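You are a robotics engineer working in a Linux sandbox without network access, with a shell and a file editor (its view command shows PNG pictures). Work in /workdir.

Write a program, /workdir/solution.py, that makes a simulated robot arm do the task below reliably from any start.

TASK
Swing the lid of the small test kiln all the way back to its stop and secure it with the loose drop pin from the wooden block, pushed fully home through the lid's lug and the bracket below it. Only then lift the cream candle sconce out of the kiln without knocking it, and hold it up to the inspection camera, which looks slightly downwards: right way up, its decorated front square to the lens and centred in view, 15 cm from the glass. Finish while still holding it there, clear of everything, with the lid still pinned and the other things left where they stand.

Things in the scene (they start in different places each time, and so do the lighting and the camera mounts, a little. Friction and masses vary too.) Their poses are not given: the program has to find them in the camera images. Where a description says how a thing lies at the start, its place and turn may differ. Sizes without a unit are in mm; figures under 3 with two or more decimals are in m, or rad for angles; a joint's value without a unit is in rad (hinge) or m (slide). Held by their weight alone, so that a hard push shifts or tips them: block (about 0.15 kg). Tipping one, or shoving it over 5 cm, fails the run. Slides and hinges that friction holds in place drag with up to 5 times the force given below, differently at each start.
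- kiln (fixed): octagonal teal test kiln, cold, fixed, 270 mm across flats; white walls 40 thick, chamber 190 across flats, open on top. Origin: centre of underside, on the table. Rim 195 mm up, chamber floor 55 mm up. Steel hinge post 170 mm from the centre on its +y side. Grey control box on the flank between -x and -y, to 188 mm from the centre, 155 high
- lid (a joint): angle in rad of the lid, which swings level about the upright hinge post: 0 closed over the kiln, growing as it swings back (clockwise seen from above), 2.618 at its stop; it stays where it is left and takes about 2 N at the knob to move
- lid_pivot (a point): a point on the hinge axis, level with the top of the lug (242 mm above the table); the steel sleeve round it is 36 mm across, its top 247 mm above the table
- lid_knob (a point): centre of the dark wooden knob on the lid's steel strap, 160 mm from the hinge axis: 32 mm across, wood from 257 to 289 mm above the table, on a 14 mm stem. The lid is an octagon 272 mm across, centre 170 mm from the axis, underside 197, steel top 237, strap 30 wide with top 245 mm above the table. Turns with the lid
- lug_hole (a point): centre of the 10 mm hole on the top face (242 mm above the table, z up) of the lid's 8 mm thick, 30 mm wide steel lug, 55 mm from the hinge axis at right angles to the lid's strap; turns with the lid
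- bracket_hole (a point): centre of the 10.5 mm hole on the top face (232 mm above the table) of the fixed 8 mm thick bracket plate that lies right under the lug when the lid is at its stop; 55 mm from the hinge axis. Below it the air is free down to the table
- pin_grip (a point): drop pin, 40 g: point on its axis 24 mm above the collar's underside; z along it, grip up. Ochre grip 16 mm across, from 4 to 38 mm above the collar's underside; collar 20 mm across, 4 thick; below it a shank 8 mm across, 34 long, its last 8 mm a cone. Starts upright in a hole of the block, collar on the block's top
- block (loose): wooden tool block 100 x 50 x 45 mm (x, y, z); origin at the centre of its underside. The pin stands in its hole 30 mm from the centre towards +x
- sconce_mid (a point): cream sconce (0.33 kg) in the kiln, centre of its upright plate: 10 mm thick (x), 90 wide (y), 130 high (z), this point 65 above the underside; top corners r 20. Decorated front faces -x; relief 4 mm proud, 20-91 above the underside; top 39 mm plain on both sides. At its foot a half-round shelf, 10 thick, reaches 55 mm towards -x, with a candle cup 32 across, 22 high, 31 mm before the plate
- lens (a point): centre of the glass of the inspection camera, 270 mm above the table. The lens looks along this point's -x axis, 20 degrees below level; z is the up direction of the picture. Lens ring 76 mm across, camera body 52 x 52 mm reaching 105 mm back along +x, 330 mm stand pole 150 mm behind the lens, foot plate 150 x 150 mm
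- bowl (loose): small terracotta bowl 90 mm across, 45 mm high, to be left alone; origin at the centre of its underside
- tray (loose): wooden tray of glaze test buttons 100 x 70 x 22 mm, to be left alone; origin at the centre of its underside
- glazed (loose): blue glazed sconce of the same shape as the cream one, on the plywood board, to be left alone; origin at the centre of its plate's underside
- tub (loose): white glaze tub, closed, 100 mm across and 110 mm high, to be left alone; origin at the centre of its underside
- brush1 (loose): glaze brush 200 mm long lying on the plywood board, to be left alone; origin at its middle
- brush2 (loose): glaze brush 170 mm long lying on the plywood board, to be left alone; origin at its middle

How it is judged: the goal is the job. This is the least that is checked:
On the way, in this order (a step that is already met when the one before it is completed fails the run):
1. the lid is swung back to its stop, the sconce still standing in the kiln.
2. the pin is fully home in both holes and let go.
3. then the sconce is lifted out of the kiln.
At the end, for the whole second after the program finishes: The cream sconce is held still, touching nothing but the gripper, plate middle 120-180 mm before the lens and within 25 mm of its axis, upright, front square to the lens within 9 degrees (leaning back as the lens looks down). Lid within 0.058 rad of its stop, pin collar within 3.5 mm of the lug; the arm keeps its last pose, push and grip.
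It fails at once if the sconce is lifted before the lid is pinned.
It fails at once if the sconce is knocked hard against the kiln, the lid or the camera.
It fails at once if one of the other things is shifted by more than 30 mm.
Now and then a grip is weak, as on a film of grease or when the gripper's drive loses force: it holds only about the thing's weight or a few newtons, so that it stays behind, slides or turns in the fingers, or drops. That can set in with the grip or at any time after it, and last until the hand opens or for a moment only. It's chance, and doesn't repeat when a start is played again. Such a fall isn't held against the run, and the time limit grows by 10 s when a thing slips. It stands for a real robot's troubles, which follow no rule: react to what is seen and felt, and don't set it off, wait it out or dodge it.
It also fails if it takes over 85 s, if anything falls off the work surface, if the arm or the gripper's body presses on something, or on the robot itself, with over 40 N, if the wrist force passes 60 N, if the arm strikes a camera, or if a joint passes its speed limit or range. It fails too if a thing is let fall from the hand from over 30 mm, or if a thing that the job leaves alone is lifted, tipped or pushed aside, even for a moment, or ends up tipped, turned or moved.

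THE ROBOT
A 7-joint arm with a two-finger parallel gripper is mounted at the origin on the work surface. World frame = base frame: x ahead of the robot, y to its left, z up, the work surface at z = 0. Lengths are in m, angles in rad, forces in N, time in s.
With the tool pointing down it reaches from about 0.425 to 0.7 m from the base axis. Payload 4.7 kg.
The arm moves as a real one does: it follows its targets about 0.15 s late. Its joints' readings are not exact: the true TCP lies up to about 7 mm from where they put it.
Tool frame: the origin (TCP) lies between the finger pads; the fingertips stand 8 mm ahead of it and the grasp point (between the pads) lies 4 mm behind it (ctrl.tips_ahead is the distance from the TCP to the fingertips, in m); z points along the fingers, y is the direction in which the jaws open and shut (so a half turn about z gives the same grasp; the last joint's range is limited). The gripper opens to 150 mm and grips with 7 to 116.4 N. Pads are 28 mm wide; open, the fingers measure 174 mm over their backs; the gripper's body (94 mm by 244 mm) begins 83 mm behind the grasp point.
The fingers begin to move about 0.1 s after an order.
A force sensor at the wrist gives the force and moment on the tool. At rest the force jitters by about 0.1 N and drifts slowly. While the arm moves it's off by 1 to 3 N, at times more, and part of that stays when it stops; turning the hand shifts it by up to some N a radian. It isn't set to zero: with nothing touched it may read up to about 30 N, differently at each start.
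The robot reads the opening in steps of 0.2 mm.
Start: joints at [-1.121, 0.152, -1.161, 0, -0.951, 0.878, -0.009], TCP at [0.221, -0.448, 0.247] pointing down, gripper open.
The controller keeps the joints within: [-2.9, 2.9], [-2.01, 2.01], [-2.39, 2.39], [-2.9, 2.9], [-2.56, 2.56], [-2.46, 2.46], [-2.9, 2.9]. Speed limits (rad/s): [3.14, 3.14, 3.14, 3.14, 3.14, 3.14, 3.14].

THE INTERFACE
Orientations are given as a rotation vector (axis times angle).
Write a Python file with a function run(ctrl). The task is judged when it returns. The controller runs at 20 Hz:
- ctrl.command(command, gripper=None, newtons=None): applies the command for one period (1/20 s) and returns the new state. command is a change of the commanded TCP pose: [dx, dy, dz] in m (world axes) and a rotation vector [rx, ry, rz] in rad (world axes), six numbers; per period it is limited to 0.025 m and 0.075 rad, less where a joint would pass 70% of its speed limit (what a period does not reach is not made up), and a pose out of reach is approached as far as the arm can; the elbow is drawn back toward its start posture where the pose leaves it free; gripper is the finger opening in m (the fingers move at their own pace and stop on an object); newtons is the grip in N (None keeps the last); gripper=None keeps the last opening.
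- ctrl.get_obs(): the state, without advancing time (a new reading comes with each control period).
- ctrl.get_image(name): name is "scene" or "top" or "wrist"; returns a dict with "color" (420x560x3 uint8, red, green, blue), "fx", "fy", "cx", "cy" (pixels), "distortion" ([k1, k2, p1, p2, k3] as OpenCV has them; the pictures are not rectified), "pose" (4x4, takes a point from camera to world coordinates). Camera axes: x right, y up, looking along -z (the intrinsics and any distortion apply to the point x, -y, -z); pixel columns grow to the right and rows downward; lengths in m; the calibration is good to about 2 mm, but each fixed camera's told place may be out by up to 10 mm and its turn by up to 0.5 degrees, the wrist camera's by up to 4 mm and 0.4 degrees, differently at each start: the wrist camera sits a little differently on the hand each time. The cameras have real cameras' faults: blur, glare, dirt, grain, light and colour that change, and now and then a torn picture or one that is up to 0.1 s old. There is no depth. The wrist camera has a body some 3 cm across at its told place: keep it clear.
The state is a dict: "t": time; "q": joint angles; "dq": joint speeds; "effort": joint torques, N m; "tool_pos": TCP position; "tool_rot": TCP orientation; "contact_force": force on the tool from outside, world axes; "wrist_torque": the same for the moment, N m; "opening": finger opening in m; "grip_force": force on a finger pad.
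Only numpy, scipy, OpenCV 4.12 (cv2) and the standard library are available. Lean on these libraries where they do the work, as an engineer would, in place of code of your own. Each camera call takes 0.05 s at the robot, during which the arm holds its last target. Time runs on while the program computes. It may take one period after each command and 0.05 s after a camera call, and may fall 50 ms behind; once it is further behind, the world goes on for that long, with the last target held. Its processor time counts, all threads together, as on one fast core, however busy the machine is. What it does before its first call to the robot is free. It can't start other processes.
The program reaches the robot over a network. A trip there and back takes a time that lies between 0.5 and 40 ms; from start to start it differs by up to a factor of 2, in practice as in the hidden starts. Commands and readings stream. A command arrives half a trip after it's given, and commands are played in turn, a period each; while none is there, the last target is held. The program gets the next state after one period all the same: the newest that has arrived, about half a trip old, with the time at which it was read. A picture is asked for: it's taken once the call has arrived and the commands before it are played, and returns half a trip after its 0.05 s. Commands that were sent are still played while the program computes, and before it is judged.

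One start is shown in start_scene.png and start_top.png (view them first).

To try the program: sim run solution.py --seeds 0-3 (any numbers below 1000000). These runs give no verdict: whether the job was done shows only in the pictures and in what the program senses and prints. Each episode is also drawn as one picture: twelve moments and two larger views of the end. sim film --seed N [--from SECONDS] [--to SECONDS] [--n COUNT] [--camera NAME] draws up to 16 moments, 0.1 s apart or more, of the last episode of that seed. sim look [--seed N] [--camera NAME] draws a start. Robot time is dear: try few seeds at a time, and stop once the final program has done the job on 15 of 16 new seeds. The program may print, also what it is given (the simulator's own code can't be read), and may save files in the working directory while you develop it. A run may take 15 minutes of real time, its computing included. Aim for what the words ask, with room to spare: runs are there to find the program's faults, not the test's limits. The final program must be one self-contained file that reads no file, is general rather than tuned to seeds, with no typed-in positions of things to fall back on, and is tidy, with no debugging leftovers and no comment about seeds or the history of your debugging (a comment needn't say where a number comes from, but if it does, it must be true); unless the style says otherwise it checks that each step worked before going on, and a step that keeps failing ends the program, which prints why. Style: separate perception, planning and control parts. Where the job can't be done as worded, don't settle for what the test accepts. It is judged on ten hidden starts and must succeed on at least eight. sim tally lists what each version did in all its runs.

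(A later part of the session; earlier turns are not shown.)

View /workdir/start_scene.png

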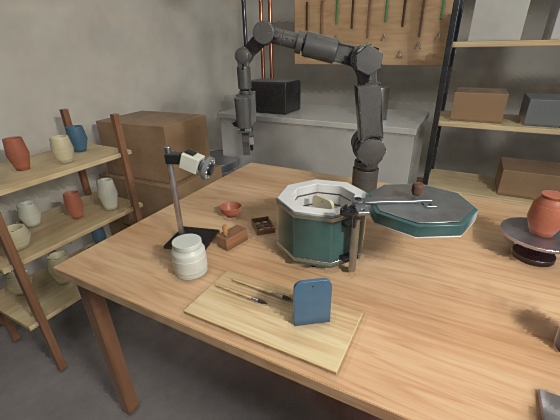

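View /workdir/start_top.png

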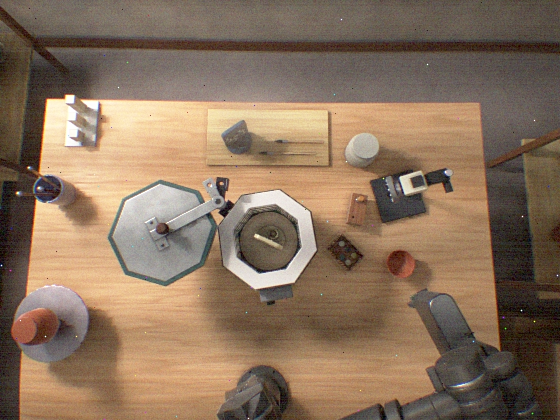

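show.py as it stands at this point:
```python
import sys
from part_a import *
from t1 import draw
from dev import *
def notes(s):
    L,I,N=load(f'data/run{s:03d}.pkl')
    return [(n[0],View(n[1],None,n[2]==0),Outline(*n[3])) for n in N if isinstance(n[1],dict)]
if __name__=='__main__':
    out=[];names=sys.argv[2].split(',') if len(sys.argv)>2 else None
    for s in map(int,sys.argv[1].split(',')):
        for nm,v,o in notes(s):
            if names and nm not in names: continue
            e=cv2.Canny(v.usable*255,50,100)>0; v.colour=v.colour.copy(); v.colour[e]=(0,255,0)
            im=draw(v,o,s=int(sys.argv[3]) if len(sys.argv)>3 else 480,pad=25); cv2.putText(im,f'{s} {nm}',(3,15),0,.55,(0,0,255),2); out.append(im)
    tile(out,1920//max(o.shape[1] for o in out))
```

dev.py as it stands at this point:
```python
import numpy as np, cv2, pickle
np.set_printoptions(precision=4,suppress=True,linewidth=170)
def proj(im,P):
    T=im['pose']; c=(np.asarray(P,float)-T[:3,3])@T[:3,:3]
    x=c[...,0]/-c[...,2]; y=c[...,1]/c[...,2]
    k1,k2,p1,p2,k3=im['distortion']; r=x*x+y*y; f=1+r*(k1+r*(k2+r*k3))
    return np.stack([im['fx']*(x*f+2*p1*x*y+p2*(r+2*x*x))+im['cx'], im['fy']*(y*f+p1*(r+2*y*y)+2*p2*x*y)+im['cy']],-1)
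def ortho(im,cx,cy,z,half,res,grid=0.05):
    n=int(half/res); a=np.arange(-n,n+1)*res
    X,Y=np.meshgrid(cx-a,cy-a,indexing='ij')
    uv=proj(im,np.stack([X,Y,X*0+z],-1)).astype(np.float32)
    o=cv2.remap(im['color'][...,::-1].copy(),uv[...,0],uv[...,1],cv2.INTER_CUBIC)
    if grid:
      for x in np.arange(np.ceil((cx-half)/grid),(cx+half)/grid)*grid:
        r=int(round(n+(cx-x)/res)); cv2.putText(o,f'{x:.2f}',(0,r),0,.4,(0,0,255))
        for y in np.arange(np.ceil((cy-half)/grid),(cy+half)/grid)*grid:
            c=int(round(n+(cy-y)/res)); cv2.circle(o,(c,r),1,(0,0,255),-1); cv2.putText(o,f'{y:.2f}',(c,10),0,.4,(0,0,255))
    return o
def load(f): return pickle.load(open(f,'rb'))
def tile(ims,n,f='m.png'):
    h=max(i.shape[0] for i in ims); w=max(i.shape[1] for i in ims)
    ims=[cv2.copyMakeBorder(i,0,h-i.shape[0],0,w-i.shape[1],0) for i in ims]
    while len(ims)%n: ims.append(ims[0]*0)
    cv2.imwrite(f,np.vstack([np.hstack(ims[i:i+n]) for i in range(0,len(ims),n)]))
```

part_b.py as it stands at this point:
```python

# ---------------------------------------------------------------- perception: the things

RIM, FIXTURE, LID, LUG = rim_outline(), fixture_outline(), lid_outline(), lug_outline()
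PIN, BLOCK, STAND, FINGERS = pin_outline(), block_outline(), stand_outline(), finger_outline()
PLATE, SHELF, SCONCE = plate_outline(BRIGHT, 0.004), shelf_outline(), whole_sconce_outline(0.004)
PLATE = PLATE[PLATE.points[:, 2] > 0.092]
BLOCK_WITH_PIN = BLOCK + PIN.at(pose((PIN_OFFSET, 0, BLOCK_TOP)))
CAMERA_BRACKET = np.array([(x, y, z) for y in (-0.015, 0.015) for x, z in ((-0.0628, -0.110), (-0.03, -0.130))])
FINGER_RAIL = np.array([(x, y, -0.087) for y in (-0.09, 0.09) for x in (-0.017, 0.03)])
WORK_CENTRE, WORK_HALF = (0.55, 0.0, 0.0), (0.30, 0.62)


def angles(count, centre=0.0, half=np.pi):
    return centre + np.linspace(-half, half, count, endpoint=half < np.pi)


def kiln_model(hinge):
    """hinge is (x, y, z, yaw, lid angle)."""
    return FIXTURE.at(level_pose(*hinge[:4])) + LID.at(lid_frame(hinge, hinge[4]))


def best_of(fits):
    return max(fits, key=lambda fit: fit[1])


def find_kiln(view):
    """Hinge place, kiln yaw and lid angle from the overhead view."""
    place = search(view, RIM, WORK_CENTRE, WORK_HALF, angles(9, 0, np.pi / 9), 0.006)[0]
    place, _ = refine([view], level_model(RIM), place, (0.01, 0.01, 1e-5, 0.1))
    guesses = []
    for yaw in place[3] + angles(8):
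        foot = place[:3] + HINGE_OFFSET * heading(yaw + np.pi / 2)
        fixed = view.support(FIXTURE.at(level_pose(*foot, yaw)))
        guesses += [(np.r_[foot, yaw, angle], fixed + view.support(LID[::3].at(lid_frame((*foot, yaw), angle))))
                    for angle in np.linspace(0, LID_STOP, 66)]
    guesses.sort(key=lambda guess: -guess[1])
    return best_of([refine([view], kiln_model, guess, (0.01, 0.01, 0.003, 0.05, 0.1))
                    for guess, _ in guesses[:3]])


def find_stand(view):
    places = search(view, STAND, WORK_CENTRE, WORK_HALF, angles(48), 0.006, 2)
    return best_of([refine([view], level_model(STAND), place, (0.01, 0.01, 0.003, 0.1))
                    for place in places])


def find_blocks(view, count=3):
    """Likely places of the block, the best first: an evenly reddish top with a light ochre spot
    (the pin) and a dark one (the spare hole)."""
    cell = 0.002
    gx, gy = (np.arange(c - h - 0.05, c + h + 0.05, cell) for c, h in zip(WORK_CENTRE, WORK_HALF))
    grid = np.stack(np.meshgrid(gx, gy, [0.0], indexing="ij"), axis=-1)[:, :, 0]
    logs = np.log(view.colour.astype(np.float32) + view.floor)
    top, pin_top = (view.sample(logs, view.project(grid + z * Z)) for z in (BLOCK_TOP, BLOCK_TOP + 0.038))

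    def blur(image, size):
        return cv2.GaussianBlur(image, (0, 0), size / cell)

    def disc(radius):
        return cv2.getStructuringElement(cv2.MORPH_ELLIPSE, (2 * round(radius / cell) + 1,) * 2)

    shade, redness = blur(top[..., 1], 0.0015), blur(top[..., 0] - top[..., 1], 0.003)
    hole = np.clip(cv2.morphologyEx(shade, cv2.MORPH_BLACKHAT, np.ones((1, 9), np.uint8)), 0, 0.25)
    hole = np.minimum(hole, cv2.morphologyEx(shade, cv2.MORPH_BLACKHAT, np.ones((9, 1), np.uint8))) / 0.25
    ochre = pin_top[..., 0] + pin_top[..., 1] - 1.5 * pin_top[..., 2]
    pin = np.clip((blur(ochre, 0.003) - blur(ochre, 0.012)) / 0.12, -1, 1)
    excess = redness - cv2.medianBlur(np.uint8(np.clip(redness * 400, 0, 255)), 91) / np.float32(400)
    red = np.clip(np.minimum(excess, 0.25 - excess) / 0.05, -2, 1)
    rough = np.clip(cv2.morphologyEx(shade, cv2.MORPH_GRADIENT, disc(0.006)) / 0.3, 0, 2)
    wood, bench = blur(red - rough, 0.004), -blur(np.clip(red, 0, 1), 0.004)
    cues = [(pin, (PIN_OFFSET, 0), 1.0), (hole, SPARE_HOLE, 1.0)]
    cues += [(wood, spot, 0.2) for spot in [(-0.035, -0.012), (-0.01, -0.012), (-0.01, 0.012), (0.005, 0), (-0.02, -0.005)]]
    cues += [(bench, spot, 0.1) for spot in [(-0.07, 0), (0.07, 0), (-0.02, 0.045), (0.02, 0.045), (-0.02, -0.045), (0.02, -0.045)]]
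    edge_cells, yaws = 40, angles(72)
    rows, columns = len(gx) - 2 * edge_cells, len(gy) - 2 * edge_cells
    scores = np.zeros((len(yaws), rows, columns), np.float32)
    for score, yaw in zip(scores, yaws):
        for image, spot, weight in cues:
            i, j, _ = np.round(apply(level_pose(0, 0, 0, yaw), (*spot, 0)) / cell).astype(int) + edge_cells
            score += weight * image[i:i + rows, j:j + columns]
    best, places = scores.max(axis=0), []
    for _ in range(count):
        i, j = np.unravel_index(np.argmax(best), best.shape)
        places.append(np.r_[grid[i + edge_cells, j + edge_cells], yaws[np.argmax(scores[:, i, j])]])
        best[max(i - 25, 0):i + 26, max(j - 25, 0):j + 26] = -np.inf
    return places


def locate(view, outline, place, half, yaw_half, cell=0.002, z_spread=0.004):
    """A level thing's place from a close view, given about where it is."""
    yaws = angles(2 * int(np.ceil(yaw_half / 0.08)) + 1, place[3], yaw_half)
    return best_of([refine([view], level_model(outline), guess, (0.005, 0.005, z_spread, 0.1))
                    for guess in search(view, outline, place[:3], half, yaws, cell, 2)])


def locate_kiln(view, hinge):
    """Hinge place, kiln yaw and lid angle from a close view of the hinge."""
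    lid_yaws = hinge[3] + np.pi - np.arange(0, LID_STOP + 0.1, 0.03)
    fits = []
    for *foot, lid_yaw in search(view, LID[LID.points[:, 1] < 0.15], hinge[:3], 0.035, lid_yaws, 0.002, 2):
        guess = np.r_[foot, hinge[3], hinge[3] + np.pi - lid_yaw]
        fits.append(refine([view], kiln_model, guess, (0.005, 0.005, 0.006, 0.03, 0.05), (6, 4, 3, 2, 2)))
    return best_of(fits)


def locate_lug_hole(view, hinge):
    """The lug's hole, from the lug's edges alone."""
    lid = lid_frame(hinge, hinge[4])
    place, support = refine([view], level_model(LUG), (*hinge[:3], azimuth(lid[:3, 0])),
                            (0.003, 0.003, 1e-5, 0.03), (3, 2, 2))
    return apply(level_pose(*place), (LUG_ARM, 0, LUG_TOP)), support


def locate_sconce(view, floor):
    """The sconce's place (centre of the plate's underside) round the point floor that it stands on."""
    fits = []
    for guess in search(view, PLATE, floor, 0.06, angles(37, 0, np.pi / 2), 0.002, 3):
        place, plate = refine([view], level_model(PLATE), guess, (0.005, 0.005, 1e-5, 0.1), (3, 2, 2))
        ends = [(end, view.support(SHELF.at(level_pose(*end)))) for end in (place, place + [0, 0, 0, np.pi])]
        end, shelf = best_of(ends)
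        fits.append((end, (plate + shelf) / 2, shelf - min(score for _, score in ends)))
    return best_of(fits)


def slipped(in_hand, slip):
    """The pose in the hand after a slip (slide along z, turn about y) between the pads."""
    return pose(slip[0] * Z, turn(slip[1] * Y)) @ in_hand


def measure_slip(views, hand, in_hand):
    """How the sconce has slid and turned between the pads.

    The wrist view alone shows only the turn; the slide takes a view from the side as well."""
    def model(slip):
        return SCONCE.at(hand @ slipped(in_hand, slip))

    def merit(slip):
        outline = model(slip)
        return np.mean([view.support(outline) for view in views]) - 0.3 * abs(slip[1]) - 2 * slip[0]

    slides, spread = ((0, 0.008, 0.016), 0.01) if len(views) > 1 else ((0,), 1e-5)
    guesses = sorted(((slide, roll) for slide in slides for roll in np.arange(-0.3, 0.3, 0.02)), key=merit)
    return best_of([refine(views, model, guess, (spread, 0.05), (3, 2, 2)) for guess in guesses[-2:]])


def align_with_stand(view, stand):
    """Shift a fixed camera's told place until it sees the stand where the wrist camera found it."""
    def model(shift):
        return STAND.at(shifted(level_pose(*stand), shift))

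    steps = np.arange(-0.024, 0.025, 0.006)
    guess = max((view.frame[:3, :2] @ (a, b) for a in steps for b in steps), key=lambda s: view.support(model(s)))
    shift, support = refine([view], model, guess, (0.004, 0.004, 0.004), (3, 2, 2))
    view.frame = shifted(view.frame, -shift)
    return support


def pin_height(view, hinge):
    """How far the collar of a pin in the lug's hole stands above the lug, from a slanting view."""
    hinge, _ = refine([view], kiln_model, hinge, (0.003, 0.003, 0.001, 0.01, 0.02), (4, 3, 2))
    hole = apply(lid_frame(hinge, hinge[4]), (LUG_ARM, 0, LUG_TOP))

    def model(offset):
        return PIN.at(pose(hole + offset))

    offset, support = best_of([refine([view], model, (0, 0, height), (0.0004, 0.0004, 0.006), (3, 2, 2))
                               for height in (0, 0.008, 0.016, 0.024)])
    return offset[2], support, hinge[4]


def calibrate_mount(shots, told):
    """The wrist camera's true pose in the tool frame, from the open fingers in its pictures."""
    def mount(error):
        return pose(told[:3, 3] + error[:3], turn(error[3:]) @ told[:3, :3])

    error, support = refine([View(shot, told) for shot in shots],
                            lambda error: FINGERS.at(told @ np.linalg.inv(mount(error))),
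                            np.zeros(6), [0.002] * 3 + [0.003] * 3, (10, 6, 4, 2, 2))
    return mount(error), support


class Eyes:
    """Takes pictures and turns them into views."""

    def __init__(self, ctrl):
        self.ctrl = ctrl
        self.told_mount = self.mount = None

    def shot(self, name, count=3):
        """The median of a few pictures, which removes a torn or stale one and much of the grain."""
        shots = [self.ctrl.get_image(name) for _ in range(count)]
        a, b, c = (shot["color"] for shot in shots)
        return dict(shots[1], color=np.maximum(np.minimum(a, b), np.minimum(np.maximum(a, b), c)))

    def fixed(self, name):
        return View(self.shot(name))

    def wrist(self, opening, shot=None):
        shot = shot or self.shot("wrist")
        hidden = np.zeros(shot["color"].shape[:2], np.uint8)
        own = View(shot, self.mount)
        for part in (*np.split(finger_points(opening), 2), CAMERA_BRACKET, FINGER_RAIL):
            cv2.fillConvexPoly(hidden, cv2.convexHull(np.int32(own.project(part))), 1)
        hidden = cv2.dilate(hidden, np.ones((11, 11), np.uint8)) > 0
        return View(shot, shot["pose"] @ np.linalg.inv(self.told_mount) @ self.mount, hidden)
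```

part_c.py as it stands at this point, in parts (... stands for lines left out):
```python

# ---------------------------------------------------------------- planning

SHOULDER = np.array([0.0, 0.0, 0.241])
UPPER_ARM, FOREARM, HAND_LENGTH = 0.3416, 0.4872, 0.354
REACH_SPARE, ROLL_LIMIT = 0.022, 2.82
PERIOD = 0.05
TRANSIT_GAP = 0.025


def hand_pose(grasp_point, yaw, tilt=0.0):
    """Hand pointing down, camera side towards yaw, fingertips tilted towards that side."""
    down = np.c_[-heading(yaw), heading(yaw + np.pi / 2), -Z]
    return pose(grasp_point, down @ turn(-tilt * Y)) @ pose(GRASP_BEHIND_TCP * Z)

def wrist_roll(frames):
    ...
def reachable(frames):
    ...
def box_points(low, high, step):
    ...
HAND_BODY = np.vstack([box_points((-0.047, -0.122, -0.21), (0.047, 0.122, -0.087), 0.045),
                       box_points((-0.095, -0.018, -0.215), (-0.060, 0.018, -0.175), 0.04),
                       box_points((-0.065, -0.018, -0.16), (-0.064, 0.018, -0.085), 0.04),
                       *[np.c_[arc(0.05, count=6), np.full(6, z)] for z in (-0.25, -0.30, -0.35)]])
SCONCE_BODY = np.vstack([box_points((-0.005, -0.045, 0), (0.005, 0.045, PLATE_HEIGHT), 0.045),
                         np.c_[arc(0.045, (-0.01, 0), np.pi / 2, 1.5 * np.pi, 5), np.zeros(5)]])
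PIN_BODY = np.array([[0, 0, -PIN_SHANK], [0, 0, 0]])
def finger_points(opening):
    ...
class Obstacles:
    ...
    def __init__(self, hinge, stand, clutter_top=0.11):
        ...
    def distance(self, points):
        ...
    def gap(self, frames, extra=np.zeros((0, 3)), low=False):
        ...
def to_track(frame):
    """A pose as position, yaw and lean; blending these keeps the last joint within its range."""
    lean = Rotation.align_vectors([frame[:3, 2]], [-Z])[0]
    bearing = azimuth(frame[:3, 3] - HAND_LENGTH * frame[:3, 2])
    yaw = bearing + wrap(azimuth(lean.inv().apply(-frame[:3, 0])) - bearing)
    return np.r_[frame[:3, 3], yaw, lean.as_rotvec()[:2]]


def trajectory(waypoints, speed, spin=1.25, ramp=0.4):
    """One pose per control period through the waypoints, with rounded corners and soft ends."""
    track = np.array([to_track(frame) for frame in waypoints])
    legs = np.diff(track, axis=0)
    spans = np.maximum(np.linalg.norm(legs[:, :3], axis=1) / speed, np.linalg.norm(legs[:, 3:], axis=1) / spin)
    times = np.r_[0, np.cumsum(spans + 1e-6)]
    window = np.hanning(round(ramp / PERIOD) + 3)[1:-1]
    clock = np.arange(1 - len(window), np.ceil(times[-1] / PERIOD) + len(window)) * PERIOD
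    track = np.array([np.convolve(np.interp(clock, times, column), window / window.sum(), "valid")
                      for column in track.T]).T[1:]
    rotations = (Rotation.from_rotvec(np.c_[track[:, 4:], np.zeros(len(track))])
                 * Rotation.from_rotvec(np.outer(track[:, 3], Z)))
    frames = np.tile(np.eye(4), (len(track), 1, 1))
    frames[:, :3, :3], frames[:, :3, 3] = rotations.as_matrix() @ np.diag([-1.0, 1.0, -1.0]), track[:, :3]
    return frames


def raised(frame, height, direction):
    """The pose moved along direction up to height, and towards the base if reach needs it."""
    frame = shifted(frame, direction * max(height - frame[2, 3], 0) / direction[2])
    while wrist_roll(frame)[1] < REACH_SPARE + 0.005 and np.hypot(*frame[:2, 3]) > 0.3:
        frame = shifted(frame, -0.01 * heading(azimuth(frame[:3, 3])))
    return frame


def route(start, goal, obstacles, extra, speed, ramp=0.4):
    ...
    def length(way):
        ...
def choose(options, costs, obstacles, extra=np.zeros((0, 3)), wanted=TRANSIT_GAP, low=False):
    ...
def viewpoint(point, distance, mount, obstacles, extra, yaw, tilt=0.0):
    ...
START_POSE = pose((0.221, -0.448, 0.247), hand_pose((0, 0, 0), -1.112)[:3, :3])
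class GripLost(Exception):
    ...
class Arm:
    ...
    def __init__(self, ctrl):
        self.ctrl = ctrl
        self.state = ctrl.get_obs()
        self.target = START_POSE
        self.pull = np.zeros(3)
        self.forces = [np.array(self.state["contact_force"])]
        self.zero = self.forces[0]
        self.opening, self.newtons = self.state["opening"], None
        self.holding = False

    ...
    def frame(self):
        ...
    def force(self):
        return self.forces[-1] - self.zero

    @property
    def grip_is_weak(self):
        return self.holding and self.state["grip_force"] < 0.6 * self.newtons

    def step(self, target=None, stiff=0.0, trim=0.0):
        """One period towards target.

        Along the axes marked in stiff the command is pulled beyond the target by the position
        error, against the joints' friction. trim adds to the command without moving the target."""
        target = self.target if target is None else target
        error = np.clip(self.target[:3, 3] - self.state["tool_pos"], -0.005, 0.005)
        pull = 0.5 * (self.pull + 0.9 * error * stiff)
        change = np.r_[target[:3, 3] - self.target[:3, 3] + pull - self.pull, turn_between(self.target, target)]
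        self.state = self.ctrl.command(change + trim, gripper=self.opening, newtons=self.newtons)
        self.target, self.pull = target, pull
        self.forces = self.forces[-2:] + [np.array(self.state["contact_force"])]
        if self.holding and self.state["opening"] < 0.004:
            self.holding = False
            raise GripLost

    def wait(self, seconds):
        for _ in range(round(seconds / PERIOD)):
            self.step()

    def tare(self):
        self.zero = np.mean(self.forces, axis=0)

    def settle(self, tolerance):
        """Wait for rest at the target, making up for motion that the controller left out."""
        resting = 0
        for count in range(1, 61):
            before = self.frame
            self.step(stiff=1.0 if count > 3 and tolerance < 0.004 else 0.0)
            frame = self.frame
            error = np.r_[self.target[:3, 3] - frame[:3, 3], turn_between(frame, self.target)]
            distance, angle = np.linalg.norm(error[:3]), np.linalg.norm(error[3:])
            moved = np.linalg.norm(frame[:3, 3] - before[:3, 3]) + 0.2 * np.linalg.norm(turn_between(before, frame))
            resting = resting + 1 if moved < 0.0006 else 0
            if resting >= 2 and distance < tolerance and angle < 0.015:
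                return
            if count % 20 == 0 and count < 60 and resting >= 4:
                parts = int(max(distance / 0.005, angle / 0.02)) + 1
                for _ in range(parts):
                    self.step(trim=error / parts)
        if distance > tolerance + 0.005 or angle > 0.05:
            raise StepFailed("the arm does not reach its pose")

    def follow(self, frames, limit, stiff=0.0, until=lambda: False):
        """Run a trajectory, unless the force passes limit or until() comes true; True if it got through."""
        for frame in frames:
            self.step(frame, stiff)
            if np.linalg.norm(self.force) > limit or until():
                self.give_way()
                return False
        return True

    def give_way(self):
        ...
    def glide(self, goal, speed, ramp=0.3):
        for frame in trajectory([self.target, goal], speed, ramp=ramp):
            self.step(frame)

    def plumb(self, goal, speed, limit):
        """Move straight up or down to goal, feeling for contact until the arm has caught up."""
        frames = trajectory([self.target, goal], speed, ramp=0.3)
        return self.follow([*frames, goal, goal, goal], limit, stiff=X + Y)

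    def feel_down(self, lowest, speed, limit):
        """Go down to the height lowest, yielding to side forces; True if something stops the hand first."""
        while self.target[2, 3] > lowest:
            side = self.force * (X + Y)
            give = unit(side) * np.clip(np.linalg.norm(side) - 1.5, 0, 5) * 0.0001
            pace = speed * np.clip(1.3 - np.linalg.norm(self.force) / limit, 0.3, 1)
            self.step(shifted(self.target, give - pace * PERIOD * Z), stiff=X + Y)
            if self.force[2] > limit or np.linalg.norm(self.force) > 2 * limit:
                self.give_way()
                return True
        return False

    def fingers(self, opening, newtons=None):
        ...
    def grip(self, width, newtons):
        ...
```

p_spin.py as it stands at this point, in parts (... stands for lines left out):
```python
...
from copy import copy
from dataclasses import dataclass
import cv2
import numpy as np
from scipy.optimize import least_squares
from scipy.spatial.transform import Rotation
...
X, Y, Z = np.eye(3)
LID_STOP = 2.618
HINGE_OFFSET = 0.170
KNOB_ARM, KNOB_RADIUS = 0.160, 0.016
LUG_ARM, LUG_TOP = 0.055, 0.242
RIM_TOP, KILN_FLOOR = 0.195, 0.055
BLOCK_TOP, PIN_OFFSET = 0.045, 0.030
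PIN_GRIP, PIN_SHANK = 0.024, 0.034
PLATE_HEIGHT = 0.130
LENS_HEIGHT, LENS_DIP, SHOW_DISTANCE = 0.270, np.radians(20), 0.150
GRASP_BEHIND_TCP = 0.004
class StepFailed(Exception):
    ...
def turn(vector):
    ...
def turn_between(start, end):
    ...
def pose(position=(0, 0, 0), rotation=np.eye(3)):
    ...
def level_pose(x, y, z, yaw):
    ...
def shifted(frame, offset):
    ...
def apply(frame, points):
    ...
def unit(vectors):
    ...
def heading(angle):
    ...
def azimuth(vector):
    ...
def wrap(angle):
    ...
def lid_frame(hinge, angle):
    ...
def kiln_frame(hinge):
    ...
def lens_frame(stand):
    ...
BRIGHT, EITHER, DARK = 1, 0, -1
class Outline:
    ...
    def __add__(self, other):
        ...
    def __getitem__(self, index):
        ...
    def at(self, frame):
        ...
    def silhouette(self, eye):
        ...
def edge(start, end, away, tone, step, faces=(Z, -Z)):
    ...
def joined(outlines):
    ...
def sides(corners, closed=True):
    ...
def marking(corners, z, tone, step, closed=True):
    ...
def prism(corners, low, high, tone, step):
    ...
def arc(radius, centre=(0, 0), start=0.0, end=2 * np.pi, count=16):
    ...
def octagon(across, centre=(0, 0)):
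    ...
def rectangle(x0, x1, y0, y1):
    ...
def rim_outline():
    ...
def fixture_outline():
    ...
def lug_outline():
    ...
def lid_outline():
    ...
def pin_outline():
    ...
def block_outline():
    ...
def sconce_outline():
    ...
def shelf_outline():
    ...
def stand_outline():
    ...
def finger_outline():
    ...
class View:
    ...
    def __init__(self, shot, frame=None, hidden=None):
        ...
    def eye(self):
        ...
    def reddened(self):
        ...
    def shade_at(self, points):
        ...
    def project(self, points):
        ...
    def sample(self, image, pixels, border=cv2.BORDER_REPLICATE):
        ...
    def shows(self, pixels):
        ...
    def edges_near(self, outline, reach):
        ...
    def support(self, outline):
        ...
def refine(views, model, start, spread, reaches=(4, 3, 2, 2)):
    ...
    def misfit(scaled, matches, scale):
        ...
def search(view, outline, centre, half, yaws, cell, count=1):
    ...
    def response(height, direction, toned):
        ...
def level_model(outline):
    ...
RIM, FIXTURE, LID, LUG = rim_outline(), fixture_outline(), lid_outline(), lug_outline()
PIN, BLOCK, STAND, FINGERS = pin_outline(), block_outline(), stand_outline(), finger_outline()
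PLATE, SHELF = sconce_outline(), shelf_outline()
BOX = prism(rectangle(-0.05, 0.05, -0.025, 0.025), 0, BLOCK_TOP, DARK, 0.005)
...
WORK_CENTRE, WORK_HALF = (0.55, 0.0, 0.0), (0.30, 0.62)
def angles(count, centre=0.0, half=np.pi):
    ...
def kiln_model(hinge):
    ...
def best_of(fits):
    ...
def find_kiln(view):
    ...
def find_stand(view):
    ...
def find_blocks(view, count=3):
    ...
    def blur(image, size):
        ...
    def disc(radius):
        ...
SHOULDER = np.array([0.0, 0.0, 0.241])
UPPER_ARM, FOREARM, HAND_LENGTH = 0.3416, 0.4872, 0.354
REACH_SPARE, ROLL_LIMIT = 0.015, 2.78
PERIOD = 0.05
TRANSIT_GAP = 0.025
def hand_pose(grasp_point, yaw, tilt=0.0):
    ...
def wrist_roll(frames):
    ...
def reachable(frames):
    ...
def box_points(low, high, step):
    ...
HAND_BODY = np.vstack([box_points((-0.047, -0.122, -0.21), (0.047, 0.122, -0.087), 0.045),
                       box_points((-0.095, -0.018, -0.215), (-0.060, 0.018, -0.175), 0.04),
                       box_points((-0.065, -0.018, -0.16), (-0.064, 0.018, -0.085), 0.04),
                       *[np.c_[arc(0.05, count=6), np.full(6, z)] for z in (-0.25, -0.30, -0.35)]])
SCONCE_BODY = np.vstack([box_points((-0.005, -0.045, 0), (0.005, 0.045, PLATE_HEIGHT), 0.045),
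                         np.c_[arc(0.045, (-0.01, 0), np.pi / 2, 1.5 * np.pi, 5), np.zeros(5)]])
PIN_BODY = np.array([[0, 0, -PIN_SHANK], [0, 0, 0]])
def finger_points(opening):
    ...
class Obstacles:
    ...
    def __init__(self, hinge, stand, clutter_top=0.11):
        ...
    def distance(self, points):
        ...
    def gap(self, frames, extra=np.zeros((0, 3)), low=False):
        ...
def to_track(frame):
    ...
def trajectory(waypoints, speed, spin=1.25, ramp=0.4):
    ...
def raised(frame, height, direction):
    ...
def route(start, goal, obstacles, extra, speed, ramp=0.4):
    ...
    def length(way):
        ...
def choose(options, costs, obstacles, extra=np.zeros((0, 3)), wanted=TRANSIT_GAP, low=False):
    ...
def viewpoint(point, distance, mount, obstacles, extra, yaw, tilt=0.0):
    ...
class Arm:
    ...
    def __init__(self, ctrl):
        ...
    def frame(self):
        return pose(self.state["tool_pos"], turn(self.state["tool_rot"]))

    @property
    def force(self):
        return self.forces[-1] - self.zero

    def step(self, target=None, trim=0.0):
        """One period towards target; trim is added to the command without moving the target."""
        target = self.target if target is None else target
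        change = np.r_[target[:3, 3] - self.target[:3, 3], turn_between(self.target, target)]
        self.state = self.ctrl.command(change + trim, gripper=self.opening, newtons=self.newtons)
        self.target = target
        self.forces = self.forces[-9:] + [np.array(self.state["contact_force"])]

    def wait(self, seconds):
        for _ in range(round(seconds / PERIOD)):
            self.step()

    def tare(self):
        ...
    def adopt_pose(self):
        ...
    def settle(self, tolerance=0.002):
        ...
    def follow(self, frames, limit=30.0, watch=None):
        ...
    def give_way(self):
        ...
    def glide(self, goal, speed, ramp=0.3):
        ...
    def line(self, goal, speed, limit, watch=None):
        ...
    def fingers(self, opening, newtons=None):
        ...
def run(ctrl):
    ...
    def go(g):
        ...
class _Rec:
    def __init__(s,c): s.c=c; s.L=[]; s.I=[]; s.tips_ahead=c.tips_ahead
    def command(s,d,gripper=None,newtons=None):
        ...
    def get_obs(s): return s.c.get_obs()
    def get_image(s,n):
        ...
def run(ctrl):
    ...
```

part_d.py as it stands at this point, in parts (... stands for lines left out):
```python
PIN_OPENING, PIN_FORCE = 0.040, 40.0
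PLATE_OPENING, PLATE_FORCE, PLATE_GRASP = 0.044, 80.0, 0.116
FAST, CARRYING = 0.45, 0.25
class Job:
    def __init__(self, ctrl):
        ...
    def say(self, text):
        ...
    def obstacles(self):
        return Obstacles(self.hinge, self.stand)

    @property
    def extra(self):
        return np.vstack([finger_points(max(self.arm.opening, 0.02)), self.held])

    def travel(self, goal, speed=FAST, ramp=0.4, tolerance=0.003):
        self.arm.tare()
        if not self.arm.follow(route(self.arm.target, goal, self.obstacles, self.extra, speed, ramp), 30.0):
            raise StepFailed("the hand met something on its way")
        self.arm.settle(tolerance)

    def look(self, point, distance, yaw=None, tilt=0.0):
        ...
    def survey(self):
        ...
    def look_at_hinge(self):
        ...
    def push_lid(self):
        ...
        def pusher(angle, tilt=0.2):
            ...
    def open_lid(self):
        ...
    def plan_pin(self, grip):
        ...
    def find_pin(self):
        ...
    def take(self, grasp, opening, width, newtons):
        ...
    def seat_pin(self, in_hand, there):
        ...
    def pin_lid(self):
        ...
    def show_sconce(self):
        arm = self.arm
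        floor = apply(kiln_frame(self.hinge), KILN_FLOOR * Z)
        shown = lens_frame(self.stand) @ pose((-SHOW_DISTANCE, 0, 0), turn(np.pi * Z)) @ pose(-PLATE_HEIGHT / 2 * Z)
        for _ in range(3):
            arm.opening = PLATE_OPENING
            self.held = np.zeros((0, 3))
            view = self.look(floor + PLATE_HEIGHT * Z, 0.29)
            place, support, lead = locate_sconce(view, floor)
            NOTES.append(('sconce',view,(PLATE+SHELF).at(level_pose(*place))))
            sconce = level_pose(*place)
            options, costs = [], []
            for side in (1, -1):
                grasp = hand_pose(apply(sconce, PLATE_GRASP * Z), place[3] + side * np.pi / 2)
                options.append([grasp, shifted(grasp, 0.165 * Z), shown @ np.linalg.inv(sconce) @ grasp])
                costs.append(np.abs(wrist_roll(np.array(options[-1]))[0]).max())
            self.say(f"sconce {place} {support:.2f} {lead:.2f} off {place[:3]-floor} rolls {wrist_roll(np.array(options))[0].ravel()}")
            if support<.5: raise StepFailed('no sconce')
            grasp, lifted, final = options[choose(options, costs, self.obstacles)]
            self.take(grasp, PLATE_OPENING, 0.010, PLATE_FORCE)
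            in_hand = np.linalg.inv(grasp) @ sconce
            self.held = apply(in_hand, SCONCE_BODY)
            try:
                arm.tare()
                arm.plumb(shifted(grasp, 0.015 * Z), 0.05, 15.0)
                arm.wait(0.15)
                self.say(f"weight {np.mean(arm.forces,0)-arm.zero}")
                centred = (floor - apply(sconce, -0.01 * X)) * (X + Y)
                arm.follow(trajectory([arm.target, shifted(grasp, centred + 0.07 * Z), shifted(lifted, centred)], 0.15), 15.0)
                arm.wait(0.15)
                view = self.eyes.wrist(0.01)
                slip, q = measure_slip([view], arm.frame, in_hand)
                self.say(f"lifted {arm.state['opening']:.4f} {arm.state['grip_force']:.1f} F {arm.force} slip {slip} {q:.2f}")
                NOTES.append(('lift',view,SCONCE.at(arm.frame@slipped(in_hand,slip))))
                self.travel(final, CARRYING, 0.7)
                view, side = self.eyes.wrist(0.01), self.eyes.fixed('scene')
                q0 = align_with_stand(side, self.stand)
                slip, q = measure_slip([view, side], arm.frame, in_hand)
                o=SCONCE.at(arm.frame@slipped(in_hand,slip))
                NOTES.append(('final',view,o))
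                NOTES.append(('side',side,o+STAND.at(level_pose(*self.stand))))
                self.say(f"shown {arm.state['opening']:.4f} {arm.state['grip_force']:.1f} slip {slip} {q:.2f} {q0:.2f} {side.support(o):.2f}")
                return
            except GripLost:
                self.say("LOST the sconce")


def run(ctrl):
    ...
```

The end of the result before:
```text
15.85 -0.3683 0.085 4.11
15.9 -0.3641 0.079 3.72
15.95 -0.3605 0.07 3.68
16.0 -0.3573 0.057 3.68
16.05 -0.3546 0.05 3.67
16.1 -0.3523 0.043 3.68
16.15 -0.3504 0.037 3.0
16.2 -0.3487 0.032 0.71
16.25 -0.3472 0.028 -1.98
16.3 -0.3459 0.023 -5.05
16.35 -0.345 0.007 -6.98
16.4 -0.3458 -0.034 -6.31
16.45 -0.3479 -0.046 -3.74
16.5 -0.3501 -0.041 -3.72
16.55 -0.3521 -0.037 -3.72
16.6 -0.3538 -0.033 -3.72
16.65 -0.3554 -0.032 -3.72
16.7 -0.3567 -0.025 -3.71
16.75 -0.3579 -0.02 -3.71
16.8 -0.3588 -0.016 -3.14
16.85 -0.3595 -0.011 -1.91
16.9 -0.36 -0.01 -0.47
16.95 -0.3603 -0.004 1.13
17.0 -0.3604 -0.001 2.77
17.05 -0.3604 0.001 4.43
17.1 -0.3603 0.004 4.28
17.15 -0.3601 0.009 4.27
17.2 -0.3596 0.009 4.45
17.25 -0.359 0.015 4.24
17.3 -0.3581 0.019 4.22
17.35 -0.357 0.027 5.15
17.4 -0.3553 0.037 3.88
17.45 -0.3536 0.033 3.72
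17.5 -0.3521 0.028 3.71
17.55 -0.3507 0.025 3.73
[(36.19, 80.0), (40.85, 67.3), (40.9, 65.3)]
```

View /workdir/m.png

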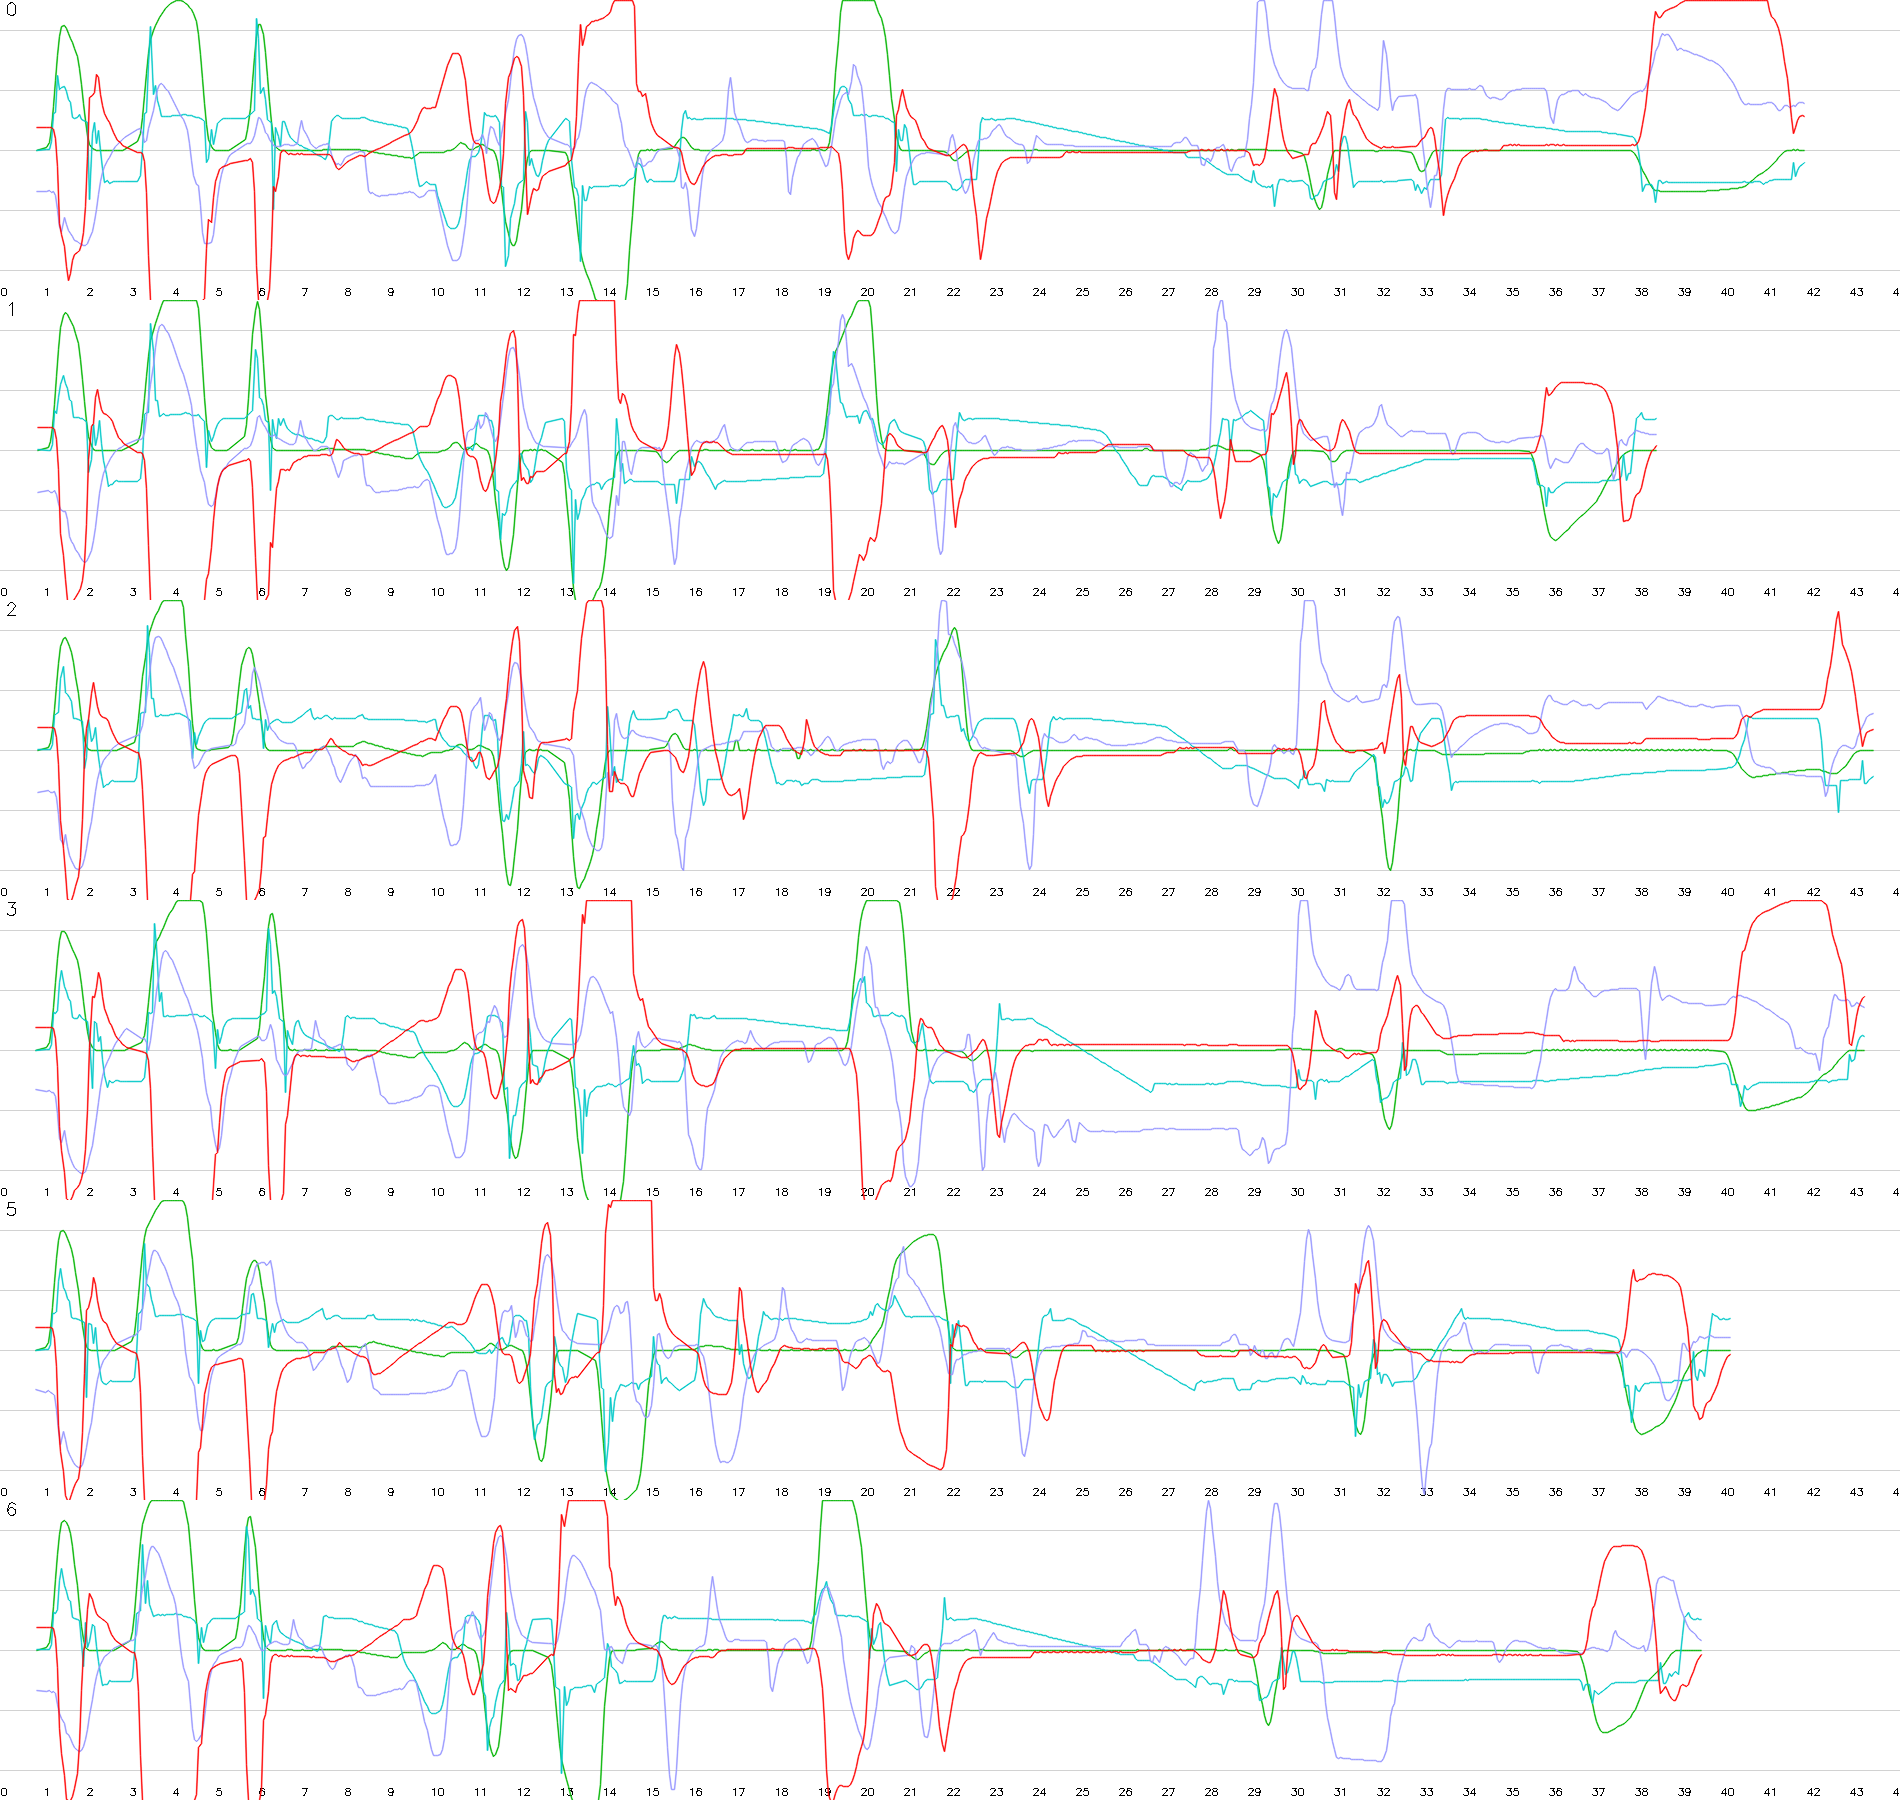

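```bash
cd /workdir; python3 - <<'E'
s=open('part_b.py').read()
a=s.index('def locate_sconce');b=s.index('def slipped')
s=s[:a]+'''def locate_sconce(view, floor):
    """The upright sconce's place (centre of the plate's underside) near the point floor."""
    guesses = search(view, SCONCE_FROM_ABOVE, floor, 0.065, angles(72), 0.002, 3)
    return best_of([refine([view], level_model(SCONCE_FROM_ABOVE), guess, (0.005, 0.005, 0.001, 0.1))
                    for guess in guesses])


'''+s[b:]
s=s.replace("PLATE = PLATE[PLATE.points[:, 2] > 0.092]","SCONCE_FROM_ABOVE = PLATE[PLATE.points[:, 2] > 0.092] + SHELF")
open('part_b.py','w').write(s)
s=open('part_c.py').read()
a=s.index('    def step(self');b=s.index('        self.forces = self.forces[-2:]')
s=s[:a]+'''    def step(self, target=None, trim=0.0):
        """One period towards target; trim adds to the command without moving the target."""
        target = self.target if target is None else target
        change = np.r_[target[:3, 3] - self.target[:3, 3], turn_between(self.target, target)]
        self.state = self.ctrl.command(change + trim, gripper=self.opening, newtons=self.newtons)
        self.target = target
'''+s[b:]
s=s.replace("        self.pull = np.zeros(3)\n","").replace(", stiff=X + Y","").replace("limit, stiff=0.0, until","limit, until").replace("self.step(frame, stiff)","self.step(frame)").replace("0.6 * self.newtons","0.92 * self.newtons")
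a=s.index('    def settle');b=s.index('    def follow')
s=s[:a]+'''    def settle(self, tolerance):
        """Wait for rest at the target, making up for motion that the controller left out."""
        slow = stuck = 0
        for _ in range(80):
            before = self.frame
            self.step()
            frame = self.frame
            error = np.r_[self.target[:3, 3] - frame[:3, 3], turn_between(frame, self.target)]
            distance, angle = np.linalg.norm(error[:3]), np.linalg.norm(error[3:])
            moved = np.linalg.norm(frame[:3, 3] - before[:3, 3]) + 0.2 * np.linalg.norm(turn_between(before, frame))
            slow, stuck = (slow + 1) * (moved < 0.0005), (stuck + 1) * (moved < 0.00015)
            if slow >= 2 and distance < tolerance and angle < 0.015:
                return
            if stuck >= 8:
                parts = int(max(distance / 0.002, angle / 0.01)) + 1
                for _ in range(parts):
                    self.step(trim=error / parts)
                stuck = 0
        if distance > tolerance + 0.004 or angle > 0.05:
            raise StepFailed("the arm does not reach its pose")

'''+s[b:]
a=s.index('def trajectory');b=s.index('def raised')
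s=s[:a]+'''def from_track(track):
    rotations = (Rotation.from_rotvec(np.c_[track[:, 4:], np.zeros(len(track))])
                 * Rotation.from_rotvec(np.outer(track[:, 3], Z)))
    frames = np.tile(np.eye(4), (len(track), 1, 1))
    frames[:, :3, :3], frames[:, :3, 3] = rotations.as_matrix() @ np.diag([-1.0, 1.0, -1.0]), track[:, :3]
    return frames


def trajectory(waypoints, speed, ramp=0.4):
    """One pose per control period through the waypoints, with rounded corners and soft ends."""
    corners = [to_track(frame) for frame in waypoints]
    track = np.vstack([np.linspace(a, b, 8, endpoint=False) for a, b in zip(corners, corners[1:])] + corners[-1:])
    elbow = np.sqrt(10 * np.maximum(wrist_roll(from_track(track))[1], 0))
    legs = np.diff(track, axis=0)
    spans = np.max([np.linalg.norm(legs[:, :3], axis=1) / speed, np.linalg.norm(legs[:, 3:], axis=1) / SPIN_RATE,
                    np.abs(np.diff(elbow)) / ELBOW_RATE], axis=0)
    times = np.r_[0, np.cumsum(spans + 1e-6)]
    window = np.hanning(round(ramp / PERIOD) + 3)[1:-1]
    clock = np.arange(1 - len(window), np.ceil(times[-1] / PERIOD) + len(window)) * PERIOD
    return from_track(np.array([np.convolve(np.interp(clock, times, column), window / window.sum(), "valid")
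                                for column in track.T]).T[1:])


'''+s[b:]
s=s.replace("PERIOD = 0.05\n","PERIOD = 0.05\nSPIN_RATE, ELBOW_RATE = 1.25, 1.4\n")
open('part_c.py','w').write(s)
s=open('part_d.py').read()
s=s.replace("place, support, lead = locate_sconce","place, support = locate_sconce").replace(" {lead:.2f}","").replace("(PLATE+SHELF)","SCONCE_FROM_ABOVE").replace("speed=FAST, ramp=0.4","speed=FAST, ramp=0.5")
open('part_d.py','w').write(s)
E
cat > t6.py <<'E'
exec(open('part_a.py').read());exec(open('part_b.py').read());exec(open('part_c.py').read())
from show import notes,draw
from dev import *
import time
out=[]
for s in range(14):
    for n,v,o in notes(s):
        if n=='sconce':
            c=v.eye+unit(v.frame[:3,:3]@[0,.25,-1])*.29; c[2]=o.points[:,2].max()-.13
            t=time.time();p,q=locate_sconce(v,c); t=time.time()-t
            print(s,p,round(q,2),round(v.support(SCONCE_FROM_ABOVE.at(level_pose(*p[:3],p[3]+np.pi))),2),round(t,2)); out.append(draw(v,SCONCE_FROM_ABOVE.at(level_pose(*p)),s=380))
tile(out,5)
E
python3 t6.py
```

View /workdir/m.png

```text
0 [ 0.5215  0.0808  0.0552 -1.3216] 0.88 0.31 0.08
1 [0.4087 0.1089 0.0572 1.8226] 0.83 0.39 0.08
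2 [ 0.4219 -0.0922  0.0548 -2.3117] 0.79 0.33 0.08
3 [ 0.5074  0.091   0.0564 -0.7745] 0.89 0.38 0.08
4 [0.4984 0.1518 0.0528 1.2326] 0.85 0.37 0.08
5 [0.5046 0.0341 0.0548 1.535 ] 0.92 0.42 0.08
6 [ 0.5065  0.0815  0.0562 -0.1103] 0.88 0.32 0.08
7 [ 0.5223  0.0753  0.0524 -1.8813] 0.6 0.35 0.08
8 [ 0.4785  0.0771  0.0537 -0.6682] 0.9 0.42 0.08
9 [ 0.507  -0.0668  0.0514 -2.2961] 0.89 0.32 0.08
11 [ 0.4708  0.1163  0.0528 -2.6671] 0.65 0.37 0.08
12 [0.4934 0.0603 0.0519 2.8033] 0.76 0.36 0.08
```

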